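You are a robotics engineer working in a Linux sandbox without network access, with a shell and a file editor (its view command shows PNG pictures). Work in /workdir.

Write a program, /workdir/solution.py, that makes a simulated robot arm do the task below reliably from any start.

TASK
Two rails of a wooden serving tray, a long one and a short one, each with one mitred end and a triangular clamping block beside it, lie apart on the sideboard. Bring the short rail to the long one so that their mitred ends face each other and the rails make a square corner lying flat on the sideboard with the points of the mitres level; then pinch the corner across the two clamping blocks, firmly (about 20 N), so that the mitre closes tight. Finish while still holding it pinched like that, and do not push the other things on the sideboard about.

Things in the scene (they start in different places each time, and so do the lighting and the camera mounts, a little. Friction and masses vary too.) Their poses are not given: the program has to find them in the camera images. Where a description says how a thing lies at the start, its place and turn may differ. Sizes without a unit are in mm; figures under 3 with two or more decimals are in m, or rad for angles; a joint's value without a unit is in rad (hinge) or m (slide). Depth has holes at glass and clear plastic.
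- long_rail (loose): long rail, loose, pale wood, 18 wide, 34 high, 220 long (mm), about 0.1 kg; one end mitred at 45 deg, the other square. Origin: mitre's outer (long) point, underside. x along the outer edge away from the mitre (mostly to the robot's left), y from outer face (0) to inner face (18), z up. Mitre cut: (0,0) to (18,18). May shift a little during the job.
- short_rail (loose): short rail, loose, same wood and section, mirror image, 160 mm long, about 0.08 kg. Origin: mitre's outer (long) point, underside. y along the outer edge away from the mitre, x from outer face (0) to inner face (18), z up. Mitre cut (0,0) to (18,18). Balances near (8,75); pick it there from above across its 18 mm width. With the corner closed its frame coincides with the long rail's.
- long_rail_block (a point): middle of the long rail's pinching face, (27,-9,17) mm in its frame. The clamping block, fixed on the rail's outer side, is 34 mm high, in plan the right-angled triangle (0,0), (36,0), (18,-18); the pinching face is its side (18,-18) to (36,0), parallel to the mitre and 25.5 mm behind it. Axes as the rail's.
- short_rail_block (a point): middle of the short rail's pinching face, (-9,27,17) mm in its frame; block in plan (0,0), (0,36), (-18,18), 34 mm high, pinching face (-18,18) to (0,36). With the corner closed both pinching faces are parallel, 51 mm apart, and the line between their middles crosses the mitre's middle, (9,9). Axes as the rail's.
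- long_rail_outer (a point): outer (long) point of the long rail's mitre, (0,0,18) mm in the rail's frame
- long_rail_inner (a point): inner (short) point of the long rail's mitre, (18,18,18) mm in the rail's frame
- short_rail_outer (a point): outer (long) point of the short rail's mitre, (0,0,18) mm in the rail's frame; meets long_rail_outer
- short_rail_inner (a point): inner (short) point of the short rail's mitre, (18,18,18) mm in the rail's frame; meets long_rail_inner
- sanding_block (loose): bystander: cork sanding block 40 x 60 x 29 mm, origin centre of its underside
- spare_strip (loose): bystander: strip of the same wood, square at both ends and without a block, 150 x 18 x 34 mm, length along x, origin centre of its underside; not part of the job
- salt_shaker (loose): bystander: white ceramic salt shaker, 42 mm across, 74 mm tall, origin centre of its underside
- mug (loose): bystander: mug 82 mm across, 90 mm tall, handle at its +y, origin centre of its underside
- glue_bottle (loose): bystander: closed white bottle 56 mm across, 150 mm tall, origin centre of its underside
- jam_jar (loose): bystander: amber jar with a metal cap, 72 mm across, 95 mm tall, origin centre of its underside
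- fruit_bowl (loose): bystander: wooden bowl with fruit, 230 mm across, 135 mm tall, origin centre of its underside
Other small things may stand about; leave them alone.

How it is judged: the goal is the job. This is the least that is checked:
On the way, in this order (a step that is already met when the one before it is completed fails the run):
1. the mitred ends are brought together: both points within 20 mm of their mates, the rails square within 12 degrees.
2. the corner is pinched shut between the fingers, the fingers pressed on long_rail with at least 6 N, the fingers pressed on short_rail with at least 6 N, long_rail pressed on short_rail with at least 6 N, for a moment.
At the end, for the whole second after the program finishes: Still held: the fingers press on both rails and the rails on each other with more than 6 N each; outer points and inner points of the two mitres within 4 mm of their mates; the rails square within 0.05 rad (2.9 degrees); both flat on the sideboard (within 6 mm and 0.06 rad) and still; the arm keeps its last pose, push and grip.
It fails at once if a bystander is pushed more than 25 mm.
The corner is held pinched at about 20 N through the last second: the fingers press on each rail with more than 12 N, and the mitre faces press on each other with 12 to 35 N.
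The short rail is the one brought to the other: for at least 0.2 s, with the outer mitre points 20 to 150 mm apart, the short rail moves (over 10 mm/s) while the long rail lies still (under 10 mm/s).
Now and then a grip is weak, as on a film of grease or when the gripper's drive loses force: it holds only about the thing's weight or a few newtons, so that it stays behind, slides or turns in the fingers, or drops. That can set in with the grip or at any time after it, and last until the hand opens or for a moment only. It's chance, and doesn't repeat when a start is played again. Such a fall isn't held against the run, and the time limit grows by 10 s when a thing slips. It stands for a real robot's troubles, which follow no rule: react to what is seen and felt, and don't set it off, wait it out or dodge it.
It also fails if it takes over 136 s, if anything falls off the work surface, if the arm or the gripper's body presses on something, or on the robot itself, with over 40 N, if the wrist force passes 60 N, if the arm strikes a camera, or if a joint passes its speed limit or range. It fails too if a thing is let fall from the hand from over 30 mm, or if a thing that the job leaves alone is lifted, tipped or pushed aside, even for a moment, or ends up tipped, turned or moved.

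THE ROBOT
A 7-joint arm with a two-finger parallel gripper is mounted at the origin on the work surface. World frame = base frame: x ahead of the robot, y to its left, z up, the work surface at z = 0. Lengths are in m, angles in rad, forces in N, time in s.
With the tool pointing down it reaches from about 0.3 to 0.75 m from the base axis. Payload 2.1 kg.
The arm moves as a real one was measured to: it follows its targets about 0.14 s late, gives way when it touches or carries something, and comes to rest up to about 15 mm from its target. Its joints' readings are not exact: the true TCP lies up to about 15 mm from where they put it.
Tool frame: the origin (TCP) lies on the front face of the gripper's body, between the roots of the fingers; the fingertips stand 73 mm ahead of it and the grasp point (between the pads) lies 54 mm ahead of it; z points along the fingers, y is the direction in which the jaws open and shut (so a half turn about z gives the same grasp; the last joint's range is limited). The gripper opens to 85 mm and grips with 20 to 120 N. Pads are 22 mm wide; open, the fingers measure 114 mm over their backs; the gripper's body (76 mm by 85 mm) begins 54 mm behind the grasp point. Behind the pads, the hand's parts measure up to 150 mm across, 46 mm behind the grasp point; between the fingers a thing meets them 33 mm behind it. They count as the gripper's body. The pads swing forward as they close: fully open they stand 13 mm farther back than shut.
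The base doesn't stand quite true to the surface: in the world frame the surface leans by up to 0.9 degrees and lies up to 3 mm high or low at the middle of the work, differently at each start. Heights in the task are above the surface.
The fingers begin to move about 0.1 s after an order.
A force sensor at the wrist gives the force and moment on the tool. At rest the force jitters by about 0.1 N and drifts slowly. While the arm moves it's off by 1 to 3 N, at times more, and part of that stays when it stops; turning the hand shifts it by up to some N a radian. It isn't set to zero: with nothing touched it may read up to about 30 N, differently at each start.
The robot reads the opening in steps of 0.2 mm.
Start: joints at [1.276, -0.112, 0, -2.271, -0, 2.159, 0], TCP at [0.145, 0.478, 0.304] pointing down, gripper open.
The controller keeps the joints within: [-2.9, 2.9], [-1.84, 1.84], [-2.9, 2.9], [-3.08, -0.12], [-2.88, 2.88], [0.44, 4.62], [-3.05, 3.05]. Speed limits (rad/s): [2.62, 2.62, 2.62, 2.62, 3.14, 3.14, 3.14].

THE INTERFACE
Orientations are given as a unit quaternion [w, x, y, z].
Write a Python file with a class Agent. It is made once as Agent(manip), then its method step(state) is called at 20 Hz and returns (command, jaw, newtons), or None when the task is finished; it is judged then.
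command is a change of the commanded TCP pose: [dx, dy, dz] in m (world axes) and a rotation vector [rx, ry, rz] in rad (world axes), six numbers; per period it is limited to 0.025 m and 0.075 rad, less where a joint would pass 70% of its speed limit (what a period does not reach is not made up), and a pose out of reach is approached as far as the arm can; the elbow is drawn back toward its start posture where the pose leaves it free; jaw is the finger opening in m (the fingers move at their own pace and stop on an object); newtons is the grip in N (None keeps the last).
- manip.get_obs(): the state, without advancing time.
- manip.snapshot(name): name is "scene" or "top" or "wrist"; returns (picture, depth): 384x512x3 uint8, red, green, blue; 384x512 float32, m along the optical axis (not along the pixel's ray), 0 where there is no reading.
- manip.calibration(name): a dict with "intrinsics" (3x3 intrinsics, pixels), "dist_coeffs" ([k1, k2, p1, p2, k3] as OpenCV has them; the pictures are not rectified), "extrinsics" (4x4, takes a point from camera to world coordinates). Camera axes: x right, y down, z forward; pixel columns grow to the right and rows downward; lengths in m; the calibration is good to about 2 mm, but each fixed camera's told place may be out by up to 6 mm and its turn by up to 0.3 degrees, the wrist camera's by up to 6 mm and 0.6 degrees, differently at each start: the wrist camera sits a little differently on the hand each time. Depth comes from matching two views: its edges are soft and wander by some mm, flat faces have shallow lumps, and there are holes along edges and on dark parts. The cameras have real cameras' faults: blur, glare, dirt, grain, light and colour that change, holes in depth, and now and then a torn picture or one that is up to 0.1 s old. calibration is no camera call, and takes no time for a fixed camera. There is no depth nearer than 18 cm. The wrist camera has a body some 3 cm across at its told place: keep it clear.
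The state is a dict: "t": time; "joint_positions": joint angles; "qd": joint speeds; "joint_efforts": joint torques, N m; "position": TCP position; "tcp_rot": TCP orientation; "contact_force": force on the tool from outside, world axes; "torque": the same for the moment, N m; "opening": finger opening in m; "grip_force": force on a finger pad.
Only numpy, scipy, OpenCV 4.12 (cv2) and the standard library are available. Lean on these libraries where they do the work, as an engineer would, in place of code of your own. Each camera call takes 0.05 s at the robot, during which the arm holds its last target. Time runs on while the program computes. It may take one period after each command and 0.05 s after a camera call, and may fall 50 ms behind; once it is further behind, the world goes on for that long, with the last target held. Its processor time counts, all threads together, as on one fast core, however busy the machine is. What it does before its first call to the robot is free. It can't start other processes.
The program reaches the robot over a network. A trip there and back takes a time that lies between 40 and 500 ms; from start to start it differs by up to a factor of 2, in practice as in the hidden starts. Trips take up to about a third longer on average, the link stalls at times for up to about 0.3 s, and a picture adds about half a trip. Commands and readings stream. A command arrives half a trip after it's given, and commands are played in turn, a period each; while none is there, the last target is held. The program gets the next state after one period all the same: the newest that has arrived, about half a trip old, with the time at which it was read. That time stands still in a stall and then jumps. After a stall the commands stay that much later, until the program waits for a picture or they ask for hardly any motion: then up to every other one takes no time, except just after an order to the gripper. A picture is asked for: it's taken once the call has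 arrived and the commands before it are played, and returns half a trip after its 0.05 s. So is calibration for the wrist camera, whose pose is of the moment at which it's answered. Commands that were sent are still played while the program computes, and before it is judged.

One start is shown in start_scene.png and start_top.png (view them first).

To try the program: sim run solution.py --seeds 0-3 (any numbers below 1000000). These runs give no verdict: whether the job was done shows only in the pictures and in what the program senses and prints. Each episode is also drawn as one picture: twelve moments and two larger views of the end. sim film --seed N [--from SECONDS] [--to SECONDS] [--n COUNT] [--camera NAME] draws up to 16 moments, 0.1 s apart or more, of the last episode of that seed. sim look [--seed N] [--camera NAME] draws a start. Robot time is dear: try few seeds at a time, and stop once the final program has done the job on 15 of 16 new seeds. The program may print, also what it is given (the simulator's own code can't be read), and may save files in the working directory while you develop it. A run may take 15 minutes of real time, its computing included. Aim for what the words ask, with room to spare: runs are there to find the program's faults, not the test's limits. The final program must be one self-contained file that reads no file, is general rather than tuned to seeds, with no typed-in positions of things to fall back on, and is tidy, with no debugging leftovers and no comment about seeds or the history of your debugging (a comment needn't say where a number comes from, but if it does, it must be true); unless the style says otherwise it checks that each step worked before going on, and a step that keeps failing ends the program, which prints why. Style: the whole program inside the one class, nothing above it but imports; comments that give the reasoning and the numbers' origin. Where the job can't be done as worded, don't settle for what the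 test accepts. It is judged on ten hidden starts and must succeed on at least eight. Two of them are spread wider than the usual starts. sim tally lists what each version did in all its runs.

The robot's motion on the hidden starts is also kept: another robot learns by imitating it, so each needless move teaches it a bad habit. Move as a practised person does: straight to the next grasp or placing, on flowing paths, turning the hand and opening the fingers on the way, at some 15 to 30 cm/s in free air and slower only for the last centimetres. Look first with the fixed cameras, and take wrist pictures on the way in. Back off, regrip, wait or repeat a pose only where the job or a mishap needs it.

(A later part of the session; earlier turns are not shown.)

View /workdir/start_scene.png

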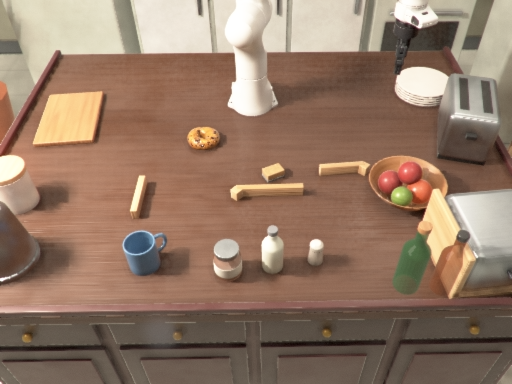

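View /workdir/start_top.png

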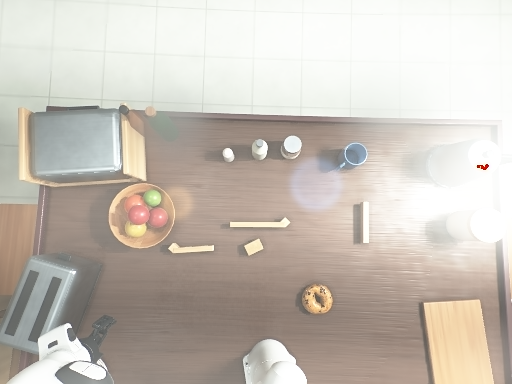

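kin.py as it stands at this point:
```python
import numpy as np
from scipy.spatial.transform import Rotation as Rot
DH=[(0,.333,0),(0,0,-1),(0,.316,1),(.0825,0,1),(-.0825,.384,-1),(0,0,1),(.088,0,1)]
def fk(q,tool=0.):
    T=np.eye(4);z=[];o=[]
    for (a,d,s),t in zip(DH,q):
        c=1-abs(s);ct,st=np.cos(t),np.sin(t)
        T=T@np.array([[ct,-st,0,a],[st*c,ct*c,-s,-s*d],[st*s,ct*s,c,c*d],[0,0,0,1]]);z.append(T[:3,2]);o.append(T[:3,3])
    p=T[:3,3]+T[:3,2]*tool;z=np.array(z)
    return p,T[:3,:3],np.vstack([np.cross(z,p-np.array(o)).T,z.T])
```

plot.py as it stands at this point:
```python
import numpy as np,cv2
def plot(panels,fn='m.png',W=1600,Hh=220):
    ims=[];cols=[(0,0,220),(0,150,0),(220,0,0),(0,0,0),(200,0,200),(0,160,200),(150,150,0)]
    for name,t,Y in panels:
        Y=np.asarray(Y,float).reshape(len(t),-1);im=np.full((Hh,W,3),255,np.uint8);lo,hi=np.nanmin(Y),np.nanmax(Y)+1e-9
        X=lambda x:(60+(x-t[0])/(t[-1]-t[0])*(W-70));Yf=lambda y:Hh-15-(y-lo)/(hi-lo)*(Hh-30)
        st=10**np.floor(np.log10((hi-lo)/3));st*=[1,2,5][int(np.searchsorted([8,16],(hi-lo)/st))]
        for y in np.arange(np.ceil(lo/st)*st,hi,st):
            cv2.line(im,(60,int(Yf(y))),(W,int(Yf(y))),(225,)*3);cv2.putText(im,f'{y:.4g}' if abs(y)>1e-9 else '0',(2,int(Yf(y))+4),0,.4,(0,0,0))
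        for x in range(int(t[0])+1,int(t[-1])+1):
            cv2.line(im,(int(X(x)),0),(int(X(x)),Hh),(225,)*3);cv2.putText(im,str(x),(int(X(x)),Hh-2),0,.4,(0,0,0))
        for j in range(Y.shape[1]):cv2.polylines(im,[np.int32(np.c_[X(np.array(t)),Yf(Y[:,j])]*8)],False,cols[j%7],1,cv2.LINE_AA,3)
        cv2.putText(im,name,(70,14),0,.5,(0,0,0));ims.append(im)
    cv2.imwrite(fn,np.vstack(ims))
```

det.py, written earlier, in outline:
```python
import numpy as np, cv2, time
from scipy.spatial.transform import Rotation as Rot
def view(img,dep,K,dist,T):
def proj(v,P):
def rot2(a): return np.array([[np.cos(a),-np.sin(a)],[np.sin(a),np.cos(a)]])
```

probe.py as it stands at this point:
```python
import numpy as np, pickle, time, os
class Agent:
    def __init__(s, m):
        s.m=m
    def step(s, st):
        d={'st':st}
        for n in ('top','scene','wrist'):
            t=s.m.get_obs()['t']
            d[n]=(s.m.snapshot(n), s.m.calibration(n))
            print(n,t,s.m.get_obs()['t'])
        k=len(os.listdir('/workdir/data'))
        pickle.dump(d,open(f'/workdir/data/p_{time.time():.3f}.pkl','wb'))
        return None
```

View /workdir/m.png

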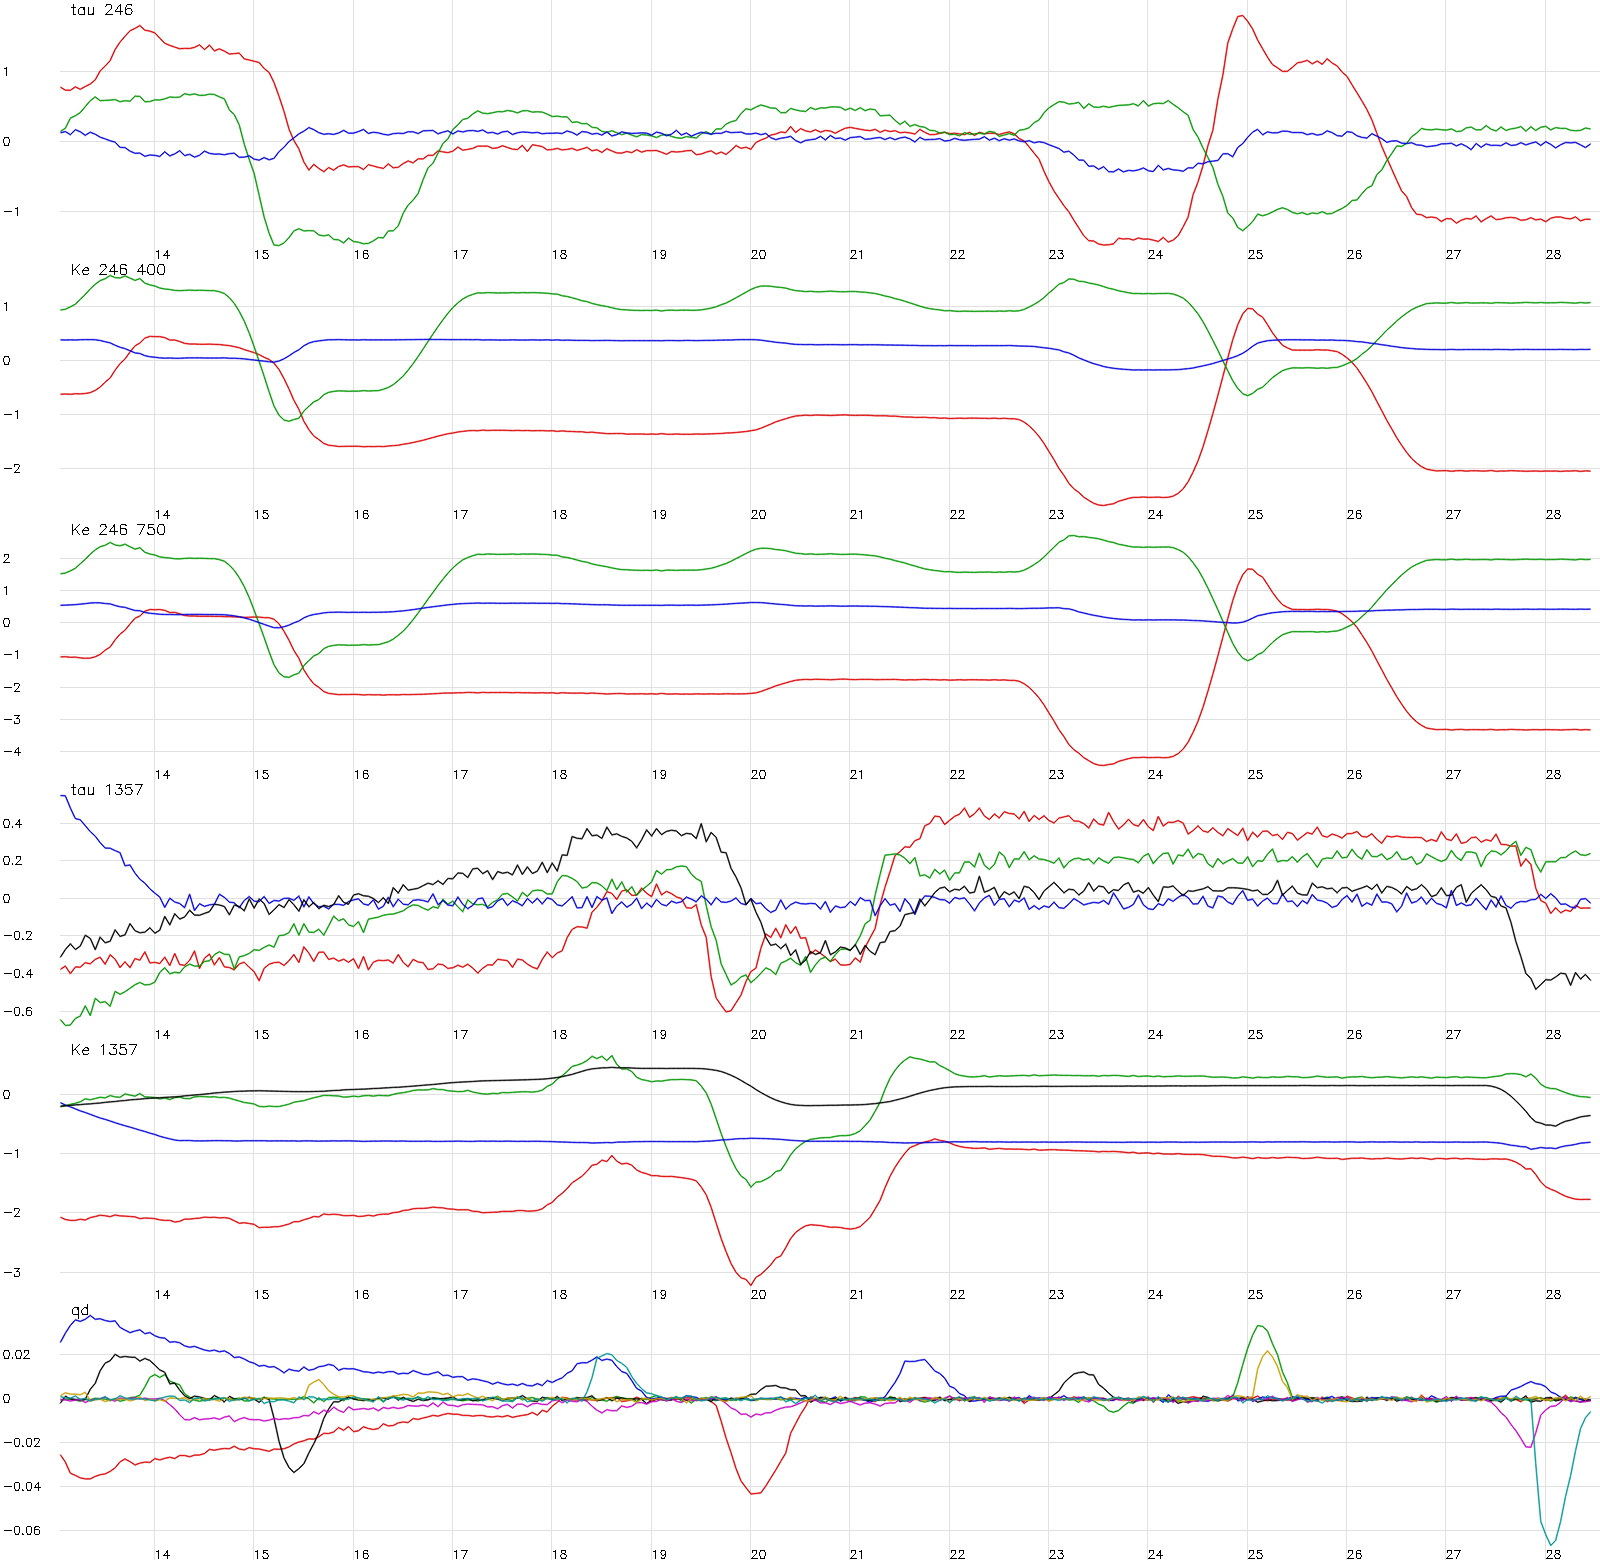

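```bash
cd /workdir; cat > arm.py <<'E'
import numpy as np
from kin import *
KQ=np.diag([40,30,50,25,35,25,10.]);KX=np.diag([400]*3+[15.]*3);DQ=np.diag([4,6,5,5,3,2,1.]);DX=np.diag([37]*3+[2.]*3)
MASK=np.array([0,1,1,1,1,1,0])
def plant(q,qc,up,dn,v,visc=1.,dt=.05):
    J=fk(q,.107)[2];K=KQ+J.T@KX@J;A=(DQ+J.T@DX@J)*visc+K*dt*.5;b=K@(qc-q);v=v.copy()
    for it in range(12):
        for j in range(7):
            r=b[j]-A[j]@v+A[j,j]*v[j]
            v[j]=(r-min(max(r,dn[j]),up[j]))/A[j,j]
    return q+v*dt,v
def ik(qc,p1,R1,q0,k):
    for it in range(2):
        p,R,J=fk(qc,.2078);e=np.r_[p1-p,Rot.from_matrix(R1@R.T).as_rotvec()]
        Ji=np.linalg.pinv(J);qc=qc+Ji@e+(it==0)*k*(np.eye(7)-Ji@J)@((q0-qc)*MASK)
    return qc
E
cat > fit.py <<'E'
import os;os.environ['OMP_NUM_THREADS']='1';os.environ['OPENBLAS_NUM_THREADS']='1'
import pickle,glob
from arm import *
from plot import plot
from scipy.optimize import least_squares
from multiprocessing import Pool
np.set_printoptions(precision=3,suppress=True,linewidth=150)
D=[]
for f,lag in zip(sorted(glob.glob('data/a_*')),(7,9)):
    log,pics=pickle.load(open(f,'rb'));q=np.array([l[0]['joint_positions'] for l in log]);qc=q[0];Q=[]
    for s,c in log:
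        qc=ik(qc,c[:3],(Rot.from_euler('z',c[3])*Rot.from_euler('x',np.pi)).as_matrix(),q[0],.035);Q.append(qc)
    Q=np.array(Q);Q=np.r_[np.tile(Q[0],(lag,1)),Q[:-lag]];F=[fk(a,.26) for a in q]
    sp=np.array([np.abs(Q[max(i-3,0):i+3]-Q[i]).max() for i in range(len(Q))]);w=1/(1+(sp/.01)**2)
    D.append((q,Q,F,w))
def errs(x):
    o=[]
    for q,Q,F,w in D:
        a=q[0];v=np.zeros(7);E=[]
        for i in range(len(Q)):
            a,v=plant(a,Q[i],x[:7]+x[7:14],x[:7]-x[7:14],v,x[14]);p,R,_=fk(a,.26);d=R@F[i][1].T
            E.append(np.r_[(p-F[i][0])*1e3,np.array([d[2,1],d[0,2],d[1,0]])*200])
        o.append(np.array(E))
    return o
x0=np.array([0,-1.1,0,.35,0,.09,0, .5,1.4,.5,.95,.7,.3,.35,1.])
def res(x): return np.r_[np.concatenate([(e*d[3][:,None]).ravel() for e,d in zip(errs(x),D)]),(x-x0)*10]
P=Pool(4)
def jac(x):
    r=P.map(res,[x]+[x+.02*e for e in np.eye(15)]);return (np.array(r[1:])-r[0]).T/.02
s=least_squares(res,x0,jac,max_nfev=12,loss='soft_l1');print(s.x,s.cost);np.save('fr.npy',s.x)
pan=[]
for e,d in zip(errs(s.x),D):
    e=e*d[3][:,None];t=np.arange(len(e))*.05;pan+=[('p',t,e[:,:3]),('r mrad',t,e[:,3:]*5)]
plot(pan)
E
time python3 fit.py
```

View /workdir/m.png

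```text
[-0.416 -1.186 -0.221  0.39   0.132 -0.02   0.044  0.809  1.389  0.447  0.934  0.869  0.401  0.386  1.235] 477.7644477484632

real	0m26.809s
user	1m19.025s
sys	0m0.232s
```

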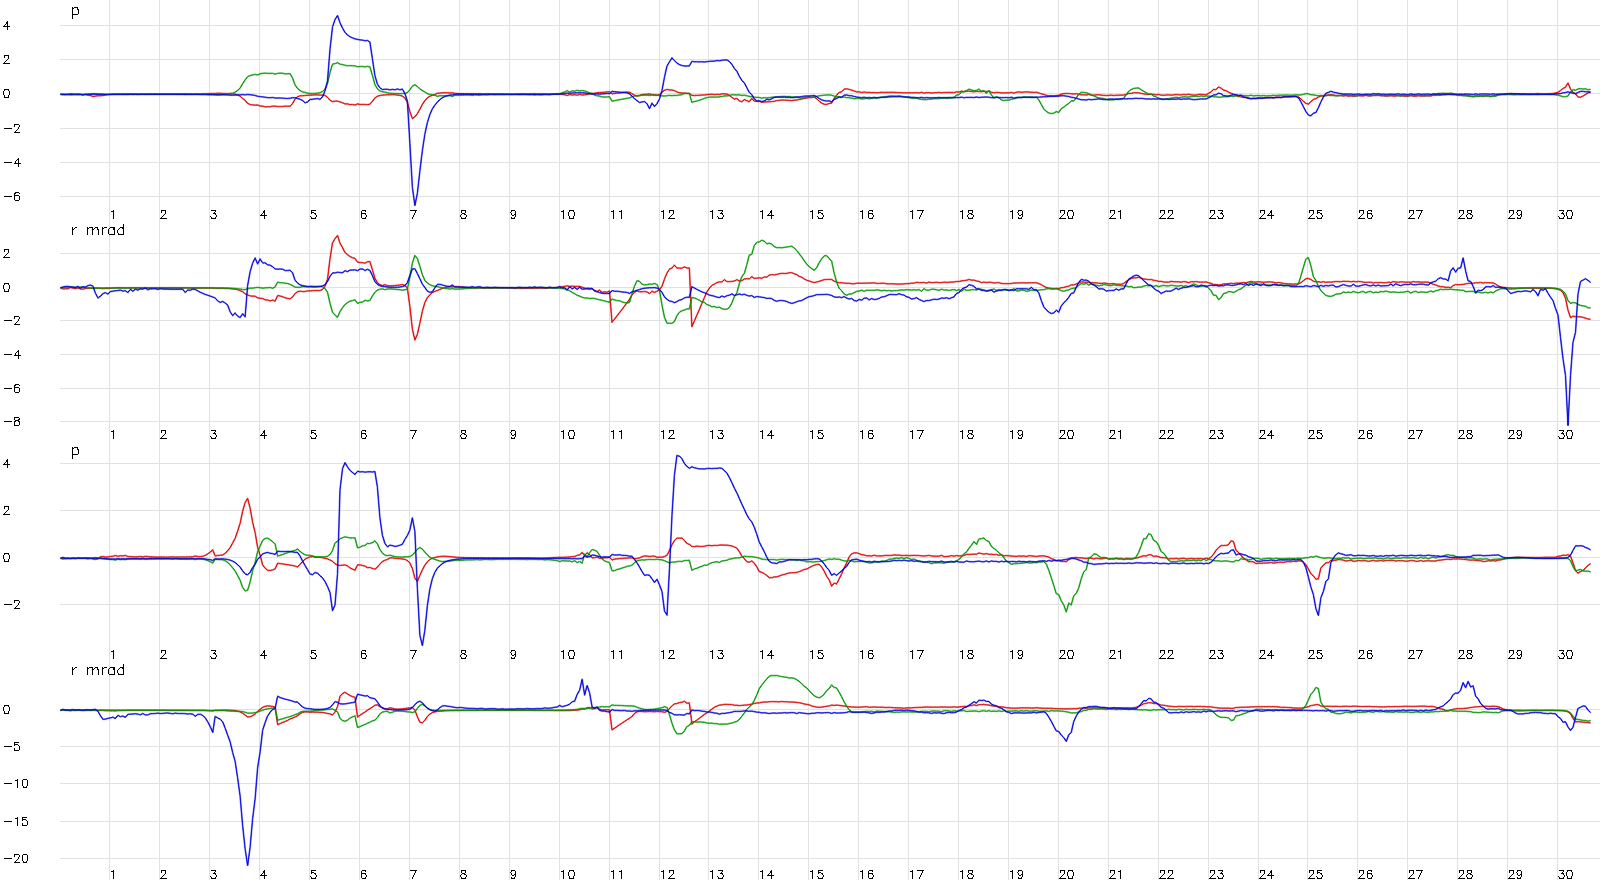

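```bash
cd /workdir; for s in $(seq 10 39); do sim look --seed $s --camera top; done | awk '{print $2}' > l.txt; python3 -c "
import cv2,numpy as np
im=[cv2.resize(cv2.imread(f.strip())[105:315,90:410],None,fx=1.2,fy=1.2) for f in open('l.txt')]
for i,a in enumerate(im):cv2.putText(a,str(i+10),(5,240),0,.7,(0,255,255),2)
cv2.imwrite('m.png',np.vstack([np.hstack(im[i:i+5]) for i in range(0,30,5)]))"
cat > v7.py <<'E'
from det import *
import pickle,glob
for i,f in enumerate(sorted(glob.glob('data/p_*'))):
    d=pickle.load(open(f,'rb'));(im,dep),c=d['top']
    v=view(im,dep,c['intrinsics'],c['dist_coeffs'],c['extrinsics']);o,F=find(v);S=o[1][0][1:]
    k=v['h']>.045;P=(v['P'][k][:,:2]-S[:2])@rot2(S[2])-[.009,.075];h=v['h'][k]
    k=abs(P[:,0*0+1])<.025;j=np.argsort(abs(P[k,0]))[:6];print(i,(P[k][j,0]*1e3).round(),(h[k][j]*1e3).round())
E
python3 v7.py
```

View /workdir/m.png

```text
0 [-166. -167. -167. -167. -168. -168.] [128. 110. 116. 133.  68.  88.]
1 [-31. -31. -33. -34. -34. -35.] [67. 61. 59. 67. 58. 67.]
2 [-50. -50. -51. -51. -51. -53.] [56. 63. 68. 60. 53. 59.]
3 [192. 193. 193. 193. 193. 193.] [119. 133. 108. 137. 128. 128.]
4 [149. 152. 155. 157. 158. 160.] [62. 66. 68. 67. 71. 66.]
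5 [] []
6 [ -98. -102. -105. -108. -109. -112.] [61. 62. 63. 67. 66. 62.]
7 [-259. -263. -263. -263. -263. -264.] [225. 224. 229. 225. 220. 228.]
```

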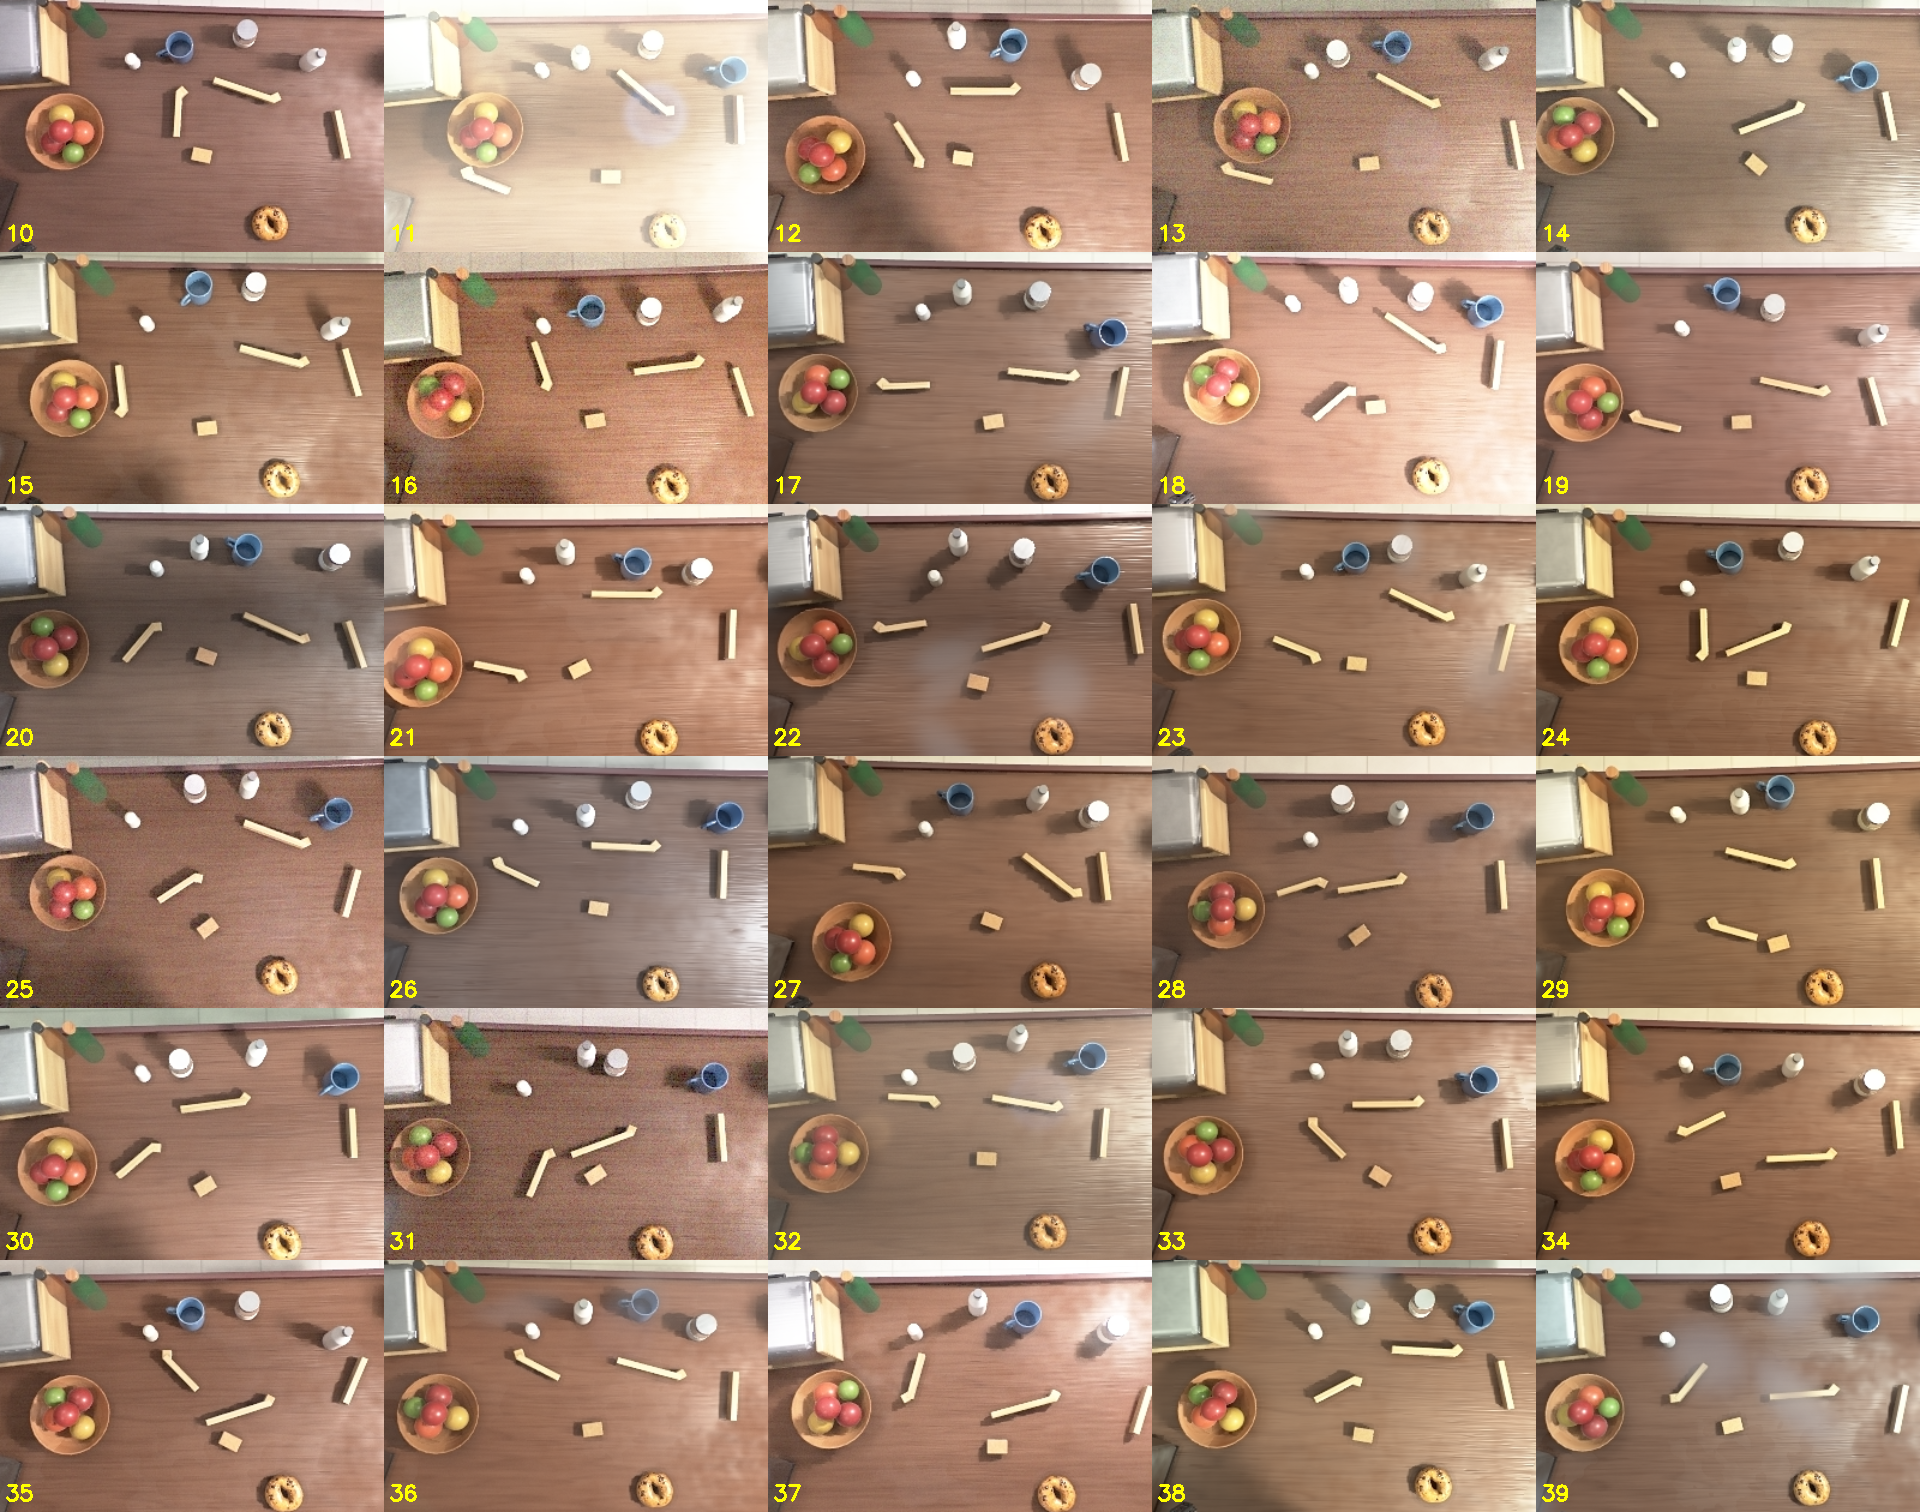

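```bash
cd /workdir; cat > probe3.py <<'E'
import pickle, time
class Agent:
    def __init__(s, m): s.m=m
    def step(s, st):
        d={'st':st,'top':(s.m.snapshot('top'), s.m.calibration('top'))}
        n=f'{time.time():.3f}';print(n)
        pickle.dump(d,open(f'/workdir/data/t_{n}.pkl','wb'))
E
cat > ren.py <<'E'
import sys,re,os,glob
txt=sys.stdin.read();print(txt) if len(sys.argv)>1 else 0
for blk in re.split(r'(?m)^seed ',txt)[1:]:
    m=re.search(r'\d{10}\.\d{3}',blk)
    if m:
        for f in glob.glob(f'data/*_{m.group()}.pkl'): os.rename(f,f.replace(m.group(),re.match(r'\d+',blk).group()))
E
sim run probe3.py --seeds 11,13,15,16,18,20,24,27,28,29,31,32,36,39 | python3 ren.py; ls data
```

```text
a_1799214603.922.pkl
a_1799214606.870.pkl
p_1799214284.980.pkl
p_1799214285.147.pkl
p_1799214285.488.pkl
p_1799214286.587.pkl
p_1799214289.835.pkl
p_1799214290.190.pkl
p_1799214290.751.pkl
p_1799214292.509.pkl
t_11.pkl
t_13.pkl
t_15.pkl
t_16.pkl
t_18.pkl
t_20.pkl
t_24.pkl
t_27.pkl
t_28.pkl
t_29.pkl
t_31.pkl
t_32.pkl
t_36.pkl
t_39.pkl
```

```bash
cd /workdir; cat > vis.py <<'E'
from types import SimpleNamespace

import cv2
import numpy as np
from scipy.optimize import least_squares
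from scipy.spatial import cKDTree
from scipy.spatial.transform import Rotation


class Agent:
    # ---- The things, as the task describes them (outlines counter-clockwise, mitre edge marked).
    HEIGHT = 0.034
    LONG = SimpleNamespace(name="long rail", length=0.22, heading=0.0, mitre=5, outline=1e-3 * np.array(
        [[0, 0], [18, -18], [36, 0], [220, 0], [220, 18], [18, 18]]))
    SHORT = SimpleNamespace(name="short rail", length=0.16, heading=np.pi / 2, mitre=0, outline=1e-3 * np.array(
        [[0, 0], [18, 18], [18, 160], [0, 160], [0, 36], [-18, 18]]))

    # ------------------------------------------------------------------ rigid-body helpers

    @staticmethod
    def pose(position=(0, 0, 0), rotvec=(0, 0, 0)):
        T = np.eye(4)
        T[:3, :3] = Rotation.from_rotvec(rotvec).as_matrix()
        T[:3, 3] = position
        return T

    @staticmethod
    def apply(T, points):
        return np.asarray(points) @ T[:3, :3].T + T[:3, 3]

    @staticmethod
    def yaw(T):
        return np.arctan2(T[1, 0], T[0, 0])

    def laid_on(self, table, T):
        """The pose with T's place and heading that lies flat on the table."""
        local = np.linalg.inv(table) @ T
        return table @ self.pose((*local[:2, 3], 0), (0, 0, self.yaw(local)))

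    # ------------------------------------------------------------------ seeing

    def make_view(self, picture, depth, lens, camera):
        rgb = picture.astype(np.float32)
        # Bright and yellow tells pale wood from the brown top and from its white glare.
        pale = cv2.GaussianBlur(2 * rgb[..., 1] - rgb[..., 2], (0, 0), 0.7)
        view = SimpleNamespace(pale=pale, camera=camera, K=lens["intrinsics"], k1=lens["dist_coeffs"][0],
                               hidden=np.zeros(depth.shape, np.uint8), table=None, cloud=None, height=None)
        rows, cols = np.indices(depth.shape, np.float32)
        x, y = (cols - view.K[0, 2]) / view.K[0, 0], (rows - view.K[1, 2]) / view.K[1, 1]
        scale = depth / (1 + view.k1 * (x * x + y * y) / (1 + view.k1 * (x * x + y * y)) ** 2)
        view.cloud = self.apply(camera, np.dstack([x * scale, y * scale, depth]))
        view.cloud[depth == 0] = np.nan
        # The sideboard: the plane through most of the points near z = 0 within the arm's reach.
        points = view.cloud[::4, ::4].reshape(-1, 3)
        points = points[(abs(points[:, 2]) < 0.04) & (np.linalg.norm(points[:, :2], axis=1) < 0.85)]
        if len(points) > 1000:
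            A = np.c_[points[:, :2], np.ones(len(points))]
            plane = np.array([0, 0, np.median(points[:, 2])])
            for band in (0.012, 0.008, 0.005, 0.004):
                near = abs(A @ plane - points[:, 2]) < band
                plane = np.linalg.lstsq(A[near], points[near, 2], rcond=None)[0]
            view.table = self.pose((0, 0, plane[2]), (plane[1], -plane[0], 0))
            view.height = (view.cloud[..., 2] - view.cloud[..., :2] @ plane[:2] - plane[2]).astype(np.float32)
        return view

    def project(self, view, points):
        p = (points - view.camera[:3, 3]) @ view.camera[:3, :3]
        n = p[..., :2] / np.maximum(p[..., 2:], 0.01)
        return n * (1 + view.k1 * (n * n).sum(-1, keepdims=True)) * np.diag(view.K)[:2] + view.K[:2, 2]

    @staticmethod
    def sample(image, pixels, outside=0, mode=cv2.INTER_LINEAR):
        return cv2.remap(image, pixels.astype(np.float32), None, mode, borderValue=outside)

    def hide(self, view, points):
        hull = cv2.convexHull(np.int32(np.round(self.project(view, points))))
        cv2.fillConvexPoly(view.hidden, hull, 1)
        cv2.polylines(view.hidden, [hull], True, 1, 9)

    def edges(self, view, rail, T, spacing, joined=False):
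        """Points along those edges of the rail at T that the camera sees, with their outward normals in
        the picture."""
        eye = self.apply(np.linalg.inv(T), view.camera[:3, 3])
        rows = []
        for i, (a, b) in enumerate(zip(rail.outline, np.roll(rail.outline, -1, 0))):
            if joined and i == rail.mitre:
                continue
            length = np.linalg.norm(b - a)
            along = (b - a) / length
            out = np.array([along[1], -along[0]])
            steps = np.linspace(0.003, length - 0.003, max(5, int(length / spacing)))
            # The side face's width in the picture: the top edge is a crease where the face shows, the
            # bottom edge is then the outline, and under 3 pixels the two blur into one.
            side = out @ (eye[:2] - a) * self.HEIGHT * view.K[0, 0] / (eye[2] * np.linalg.norm(eye - [*(a + b) / 2, 0]))
            levels = ([(self.HEIGHT, 1, 0)] if side < 0.5 else [(0.6 * self.HEIGHT, 0.4, 0)] if side < 3
                      else [(self.HEIGHT, 0.8, 1), (0, 0.6, 1)])
            for z, trust, either in levels:
                rows += [[*(a + s * along), z, *along, 0, *out, 0, trust, either, i, 2 * i + (z == 0)] for s in steps]
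        rows = np.array(rows)
        pixels, ahead, beside = (self.project(view, self.apply(T, rows[:, :3] + 1e-3 * d))
                                 for d in (0, rows[:, 3:6], rows[:, 6:9]))
        tangent = (ahead - pixels) / np.linalg.norm(ahead - pixels, axis=1, keepdims=True)
        normal = tangent[:, ::-1] * [1, -1]
        normal *= np.sign(((beside - pixels) * normal).sum(1, keepdims=True))
        seen = self.sample(view.hidden, pixels[None], 1, cv2.INTER_NEAREST)[0] == 0
        seen &= np.all((pixels > 5) & (pixels < np.array(view.pale.shape[::-1]) - 6), axis=1)
        rows = rows[seen]
        return SimpleNamespace(points=rows[:, :3], trust=rows[:, 9], either=rows[:, 10] > 0, side=rows[:, 11],
                               line=rows[:, 12], pixels=pixels[seen], normal=normal[seen], tangent=tangent[seen])

    def search(self, view, rail, T, reach, turn, joined=False):
        """Slide and turn the rail on the table to where its edges best lie on the picture's."""
        middle = np.array([*rail.outline.mean(0), 0])
        e = self.edges(view, rail, T, 0.012, joined)
        if len(e.points) < 8:
            return T
        smooth = cv2.GaussianBlur(view.pale, (0, 0), 0.9)
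        slope = np.dstack([cv2.Sobel(smooth, -1, 1, 0), cv2.Sobel(smooth, -1, 0, 1)]) / 8
        slope[view.hidden > 0] = 0
        step = 1.5 * np.linalg.norm(self.apply(T, middle) - view.camera[:3, 3]) / view.K[0, 0]
        grid = np.linspace(-reach, reach, 2 * int(np.ceil(reach / min(step, 0.002))) + 1)
        shifts = np.stack(np.meshgrid(grid, grid, 0), -1).reshape(-1, 1, 3)
        turns = [self.pose(middle) @ self.pose(rotvec=(0, 0, a)) @ self.pose(-middle)
                 for a in np.linspace(-turn, turn, 2 * int(np.ceil(turn / 0.025)) + 1)]
        drops = np.array([-(self.sample(slope, self.project(view, self.apply(T, self.apply(R, e.points) + shifts)))
                            * e.normal).sum(-1) for R in turns])
        scores = np.tanh(drops / (np.percentile(abs(drops), 95) + 0.5)) @ e.trust
        i, j = np.unravel_index(scores.argmax(), scores.shape)
        return T @ self.pose(shifts[j, 0]) @ turns[i]

    def fit(self, view, rail, T, lift=1e-5, lean=1e-5, joined=False):
        """Refine the rail's pose on edges found to a fraction of a pixel. lift (m) and lean (rad) say how
        far its height and tilt may differ from T's. Returns the pose and, per side, the share of it found."""
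        middle = np.array([*rail.outline.mean(0), self.HEIGHT])
        spread = np.array([0.01, 0.01, lift, lean, lean, 0.1, 0.4])

        def moved(x):
            return T @ self.pose(middle + x[:3], x[3:6]) @ self.pose(-middle)

        x = np.zeros(7)     # shift, turn, and the pixels by which blur makes pale wood look larger
        for window in (4, 2.5, 2):
            e = self.edges(view, rail, moved(x), 0.004, joined)
            if len(e.points) < 15:
                return T, np.zeros(1)
            offsets = np.arange(-window - 1, window + 1.01, 0.25)
            across = e.pixels[:, None] + offsets[:, None] * e.normal[:, None]
            profile = sum(self.sample(view.pale, across + k * e.tangent[:, None]) for k in (-1.5, 0, 1.5)) / 3
            drop, offsets = profile[:, :-4] - profile[:, 4:], offsets[2:-2]
            for line in np.unique(e.line[e.either]):
                on = e.line == line
                mean = drop[on].mean(0)
                drop[on] *= -1 if -mean.min() > 1.5 * mean.max() else 1
            k = np.clip((drop * np.exp(-(offsets / (2 * window)) ** 2)).argmax(1), 2, len(offsets) - 3)
            before, peak, after = (drop[np.arange(len(k)), k + d] for d in (-2, 0, 2))
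            found = offsets[k] + np.clip(0.25 * (after - before) / np.maximum(2 * peak - before - after, 1e-3), -0.5, 0.5)
            strength = np.clip(peak / (0.6 * max(np.percentile(peak, 75), 2)), 0, 1)
            target = e.pixels + found[:, None] * e.normal

            def misses(x):
                return ((target - self.project(view, self.apply(moved(x), e.points))) * e.normal).sum(1) - x[6]

            def residuals(x):
                # Cauchy loss on the edges only; neighbouring points share their errors, hence 0.7 pixels each.
                m = misses(x) / 0.7
                return np.r_[np.sign(m) * np.sqrt(np.log1p(m * m)) * strength * e.trust, x / spread]

            x = least_squares(residuals, x, x_scale=spread, method="lm", max_nfev=50, xtol=1e-3, ftol=1e-3).x
        good = (abs(misses(x)) < 1.0) * np.clip(2 * strength, 0, 1)
        self.dbg = (e, target, good, x, misses(x))
        return moved(x), np.array([max(good[e.line == line].mean() for line in np.unique(e.line[e.side == side]))
                                   for side in np.unique(e.side)])

    def find(self, view, rail, avoid=()):
        """Find a rail anywhere in a view: depth shows bars of its height and length, and the picture's
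        edges tell which of them has the mitre and the block, and at which end. Returns (score, pose)."""
        cell, corner = 0.004, np.array([0.1, -0.65])
        grid = np.stack(np.meshgrid(np.arange(190), np.arange(325)), -1) * cell + corner
        pixels = self.project(view, self.apply(view.table, np.dstack([grid, np.full(grid.shape[:2], self.HEIGHT)])))
        height = self.sample(view.height, pixels, np.nan, cv2.INTER_NEAREST)
        top = np.nan_to_num(np.interp(height, [0.008, 0.026, 0.044, 0.056], [0, 1, 1, 0]), nan=0.3).astype(np.float32)
        for other, T in avoid:
            outline = self.apply(np.linalg.inv(view.table) @ T, np.c_[other.outline, np.zeros(6)])[:, :2]
            cv2.fillPoly(top, [np.int32(np.round((outline - corner) / cell))], 0)
        angles = np.radians(np.arange(0, 180, 5))
        x, y = np.meshgrid(*[np.arange(-32, 33) * cell] * 2)
        maps = []
        for a in angles:
            beyond = np.maximum(abs(x * np.cos(a) + y * np.sin(a)) - rail.length / 2,
                                abs(y * np.cos(a) - x * np.sin(a)) - 0.009)
            bar, ring = 1.0 * (beyond < 0), 1.0 * (abs(beyond - 0.012) < 0.006)
            maps.append(cv2.filter2D(top, -1, np.float32(bar / bar.sum() - ring / ring.sum())))
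        best, which = np.max(maps, 0), np.argmax(maps, 0)
        centre = Rotation.from_rotvec((0, 0, rail.heading)).apply([rail.length / 2, 0, 0])
        centre[np.argmin(abs(centre[:2]))] = 0.009
        results = [(0, None)]
        for _ in range(3):
            _, bar_score, _, (col, row) = cv2.minMaxLoc(best)
            if bar_score < 0.4:
                break
            cv2.circle(best, (col, row), 15, 0, -1)
            for flip in (0, np.pi):
                T = view.table @ self.pose((*grid[row, col], 0), (0, 0, angles[which[row, col]] + flip - rail.heading))
                T, found = self.fit(view, rail, self.search(view, rail, T @ self.pose(-centre), 0.014, 0.05))
                results.append((found.mean() + 0.5 * bar_score, T))
        self.res = results
        return max(results, key=lambda r: r[0])
E
cat > t1.py <<'E'
import os;os.environ['OPENBLAS_NUM_THREADS']='1'
import pickle,glob,time,numpy as np,cv2
from vis import Agent
cv2.setNumThreads(1)
a=Agent.__new__(Agent);ims=[]
for f in sorted(glob.glob('data/[pt]_*')):
  d=pickle.load(open(f,'rb'))
  for n in ('top','scene'):
    if n not in d: continue
    (im,dep),c=d[n];t0=time.time();v=a.make_view(im,dep,c,c['extrinsics'])
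    s1,L=a.find(v,a.LONG);r1=sorted([round(float(r[0]),2) for r in a.res])[::-1][:3]
    s2,S=a.find(v,a.SHORT,[(a.LONG,L)]);r2=sorted([round(float(r[0]),2) for r in a.res])[::-1][:3]
    print(f[-10:],n,r1,r2,round(time.time()-t0,2),L[:2,3].round(3),round(a.yaw(L),2),S[:2,3].round(3),round(a.yaw(S),2))
    b=cv2.resize(im[...,::-1],None,fx=2,fy=2)
    for r,T in ((a.LONG,L),(a.SHORT,S)):
        p=a.project(v,a.apply(T,np.c_[r.outline,np.full(6,.034)]))*2+.5;cv2.polylines(b,[np.int32(p*8)],True,(255,0,0),1,cv2.LINE_AA,3)
    if n=='top':ims.append(b[280:560,260:740])
ims+=[ims[0]*0]*(-len(ims)%4)
cv2.imwrite('m.png',np.vstack([np.hstack(ims[i:i+4]) for i in range(0,len(ims),4)]))
E
python3 t1.py
```

View /workdir/m.png

```text
84.980.pkl top [1.41, 0.99, 0.83] [1.44, 1.14, 1.09] 0.73 [ 0.463 -0.263] 1.46 [0.47 0.39] -2.1
84.980.pkl scene [1.36, 1.31, 1.01] [1.43, 1.29, 1.15] 0.64 [ 0.465 -0.262] 1.46 [0.471 0.394] -2.1
85.147.pkl top [1.44, 1.02, 0.77] [1.41, 1.1, 1.1] 0.78 [ 0.52  -0.192] 1.09 [0.392 0.34 ] -1.33
85.147.pkl scene [1.38, 1.18, 0.98] [1.46, 1.13, 1.1] 0.62 [ 0.514 -0.185] 1.1 [0.384 0.347] -1.33
85.488.pkl top [1.42, 0.96, 0.78] [1.39, 1.2, 1.04] 0.71 [ 0.533 -0.099] 1.45 [0.449 0.308] -1.11
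85.488.pkl scene [1.35, 1.34, 1.04] [1.41, 1.15, 1.14] 0.77 [ 0.539 -0.11 ] 1.45 [0.456 0.299] -1.11
86.587.pkl top [1.44, 1.0, 0.81] [1.4, 1.09, 1.08] 0.8 [ 0.576 -0.112] 1.2 [0.494 0.134] -1.08
86.587.pkl scene [1.39, 1.28, 1.0] [1.41, 1.26, 1.13] 0.73 [ 0.566 -0.111] 1.21 [0.486 0.135] -1.07
89.835.pkl top [1.45, 1.0, 0.81] [1.44, 1.15, 1.12] 0.56 [ 0.593 -0.138] 1.22 [0.355 0.268] 0.39
89.835.pkl scene [1.24, 1.19, 1.04] [1.4, 1.23, 1.2] 0.58 [ 0.598 -0.144] 1.22 [0.356 0.26 ] 0.4
90.190.pkl top [1.43, 0.97, 0.81] [1.41, 1.13, 1.12] 0.69 [ 0.61  -0.063] 1.8 [0.458 0.216] 0.04
90.190.pkl scene [1.38, 0.92, 0.86] [1.35, 1.14, 1.14] 0.66 [ 0.608 -0.067] 1.8 [0.453 0.211] 0.04
90.751.pkl top [1.42, 1.03, 0.77] [1.43, 1.16, 1.08] 0.55 [ 0.62  -0.205] 1.07 [0.54  0.243] -0.3
90.751.pkl scene [1.38, 0.98, 0.87] [1.38, 1.16, 1.09] 0.59 [ 0.626 -0.204] 1.08 [0.547 0.244] -0.29
92.509.pkl top [1.42, 1.03, 0.73] [1.45, 1.11, 1.06] 0.58 [ 0.51  -0.124] 1.42 [0.551 0.291] -2.4
92.509.pkl scene [1.37, 1.05, 0.97] [1.45, 1.19, 1.08] 0.6 [ 0.503 -0.117] 1.41 [0.547 0.298] -2.4
a/t_11.pkl top [1.21, 0.93, 0.83] [1.39, 0.89, 0.86] 0.57 [ 0.566 -0.199] 0.86 [0.399 0.462] 2.78
a/t_13.pkl top [1.43, 1.08, 0.85] [1.34, 1.21, 1.14] 0.66 [ 0.598 -0.2  ] 1.07 [0.418 0.48 ] 2.89
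a/t_15.pkl top [1.41, 0.87, 0.84] [1.45, 1.12, 1.06] 0.56 [ 0.575 -0.253] 1.33 [0.398 0.325] -1.41
a/t_16.pkl top [1.42, 0.92, 0.73] [1.42, 1.09, 1.06] 0.58 [ 0.59  -0.293] 1.68 [0.505 0.192] -1.24
a/t_18.pkl top [1.43, 1.02, 0.79] [1.41, 1.08, 0.99] 0.56 [ 0.605 -0.208] 1.0 [0.484 0.071] 0.73
a/t_20.pkl top [1.42, 1.01, 0.68] [1.42, 1.1, 0.95] 0.57 [ 0.488 -0.291] 1.15 [0.546 0.172] 0.88
a/t_24.pkl top [1.45, 1.1, 0.73] [1.44, 1.14, 1.1] 0.56 [ 0.554 -0.077] 1.97 [0.436 0.197] -1.5
a/t_27.pkl top [1.43, 1.01, 0.79] [1.44, 1.15, 1.14] 0.6 [ 0.479 -0.275] 0.92 [0.534 0.278] -0.08
a/t_28.pkl top [1.44, 1.01, 0.7] [1.4, 1.11, 1.09] 0.64 [ 0.563 -0.084] 1.74 [0.548 0.165] 0.32
a/t_29.pkl top [1.4, 0.95, 0.91] [1.42, 1.15, 1.08] 0.56 [ 0.586 -0.097] 1.3 [0.421 0.179] 2.86
a/t_31.pkl top [1.38, 0.91, 0.78] [1.43, 1.13, 1.07] 0.6 [ 0.574 -0.109] 1.94 [0.506 0.152] 1.2
a/t_32.pkl top [1.46, 1.04, 0.79] [1.46, 1.07, 1.06] 0.56 [ 0.592 -0.219] 1.37 [0.616 0.159] -0.08
a/t_36.pkl top [1.44, 1.08, 0.81] [1.41, 1.14, 1.12] 0.56 [ 0.562 -0.271] 1.32 [0.629 0.263] 2.67
a/t_39.pkl top [1.43, 1.01, 0.7] [1.42, 1.14, 1.11] 0.63 [ 0.521 -0.264] 1.64 [0.483 0.263] -2.25
```

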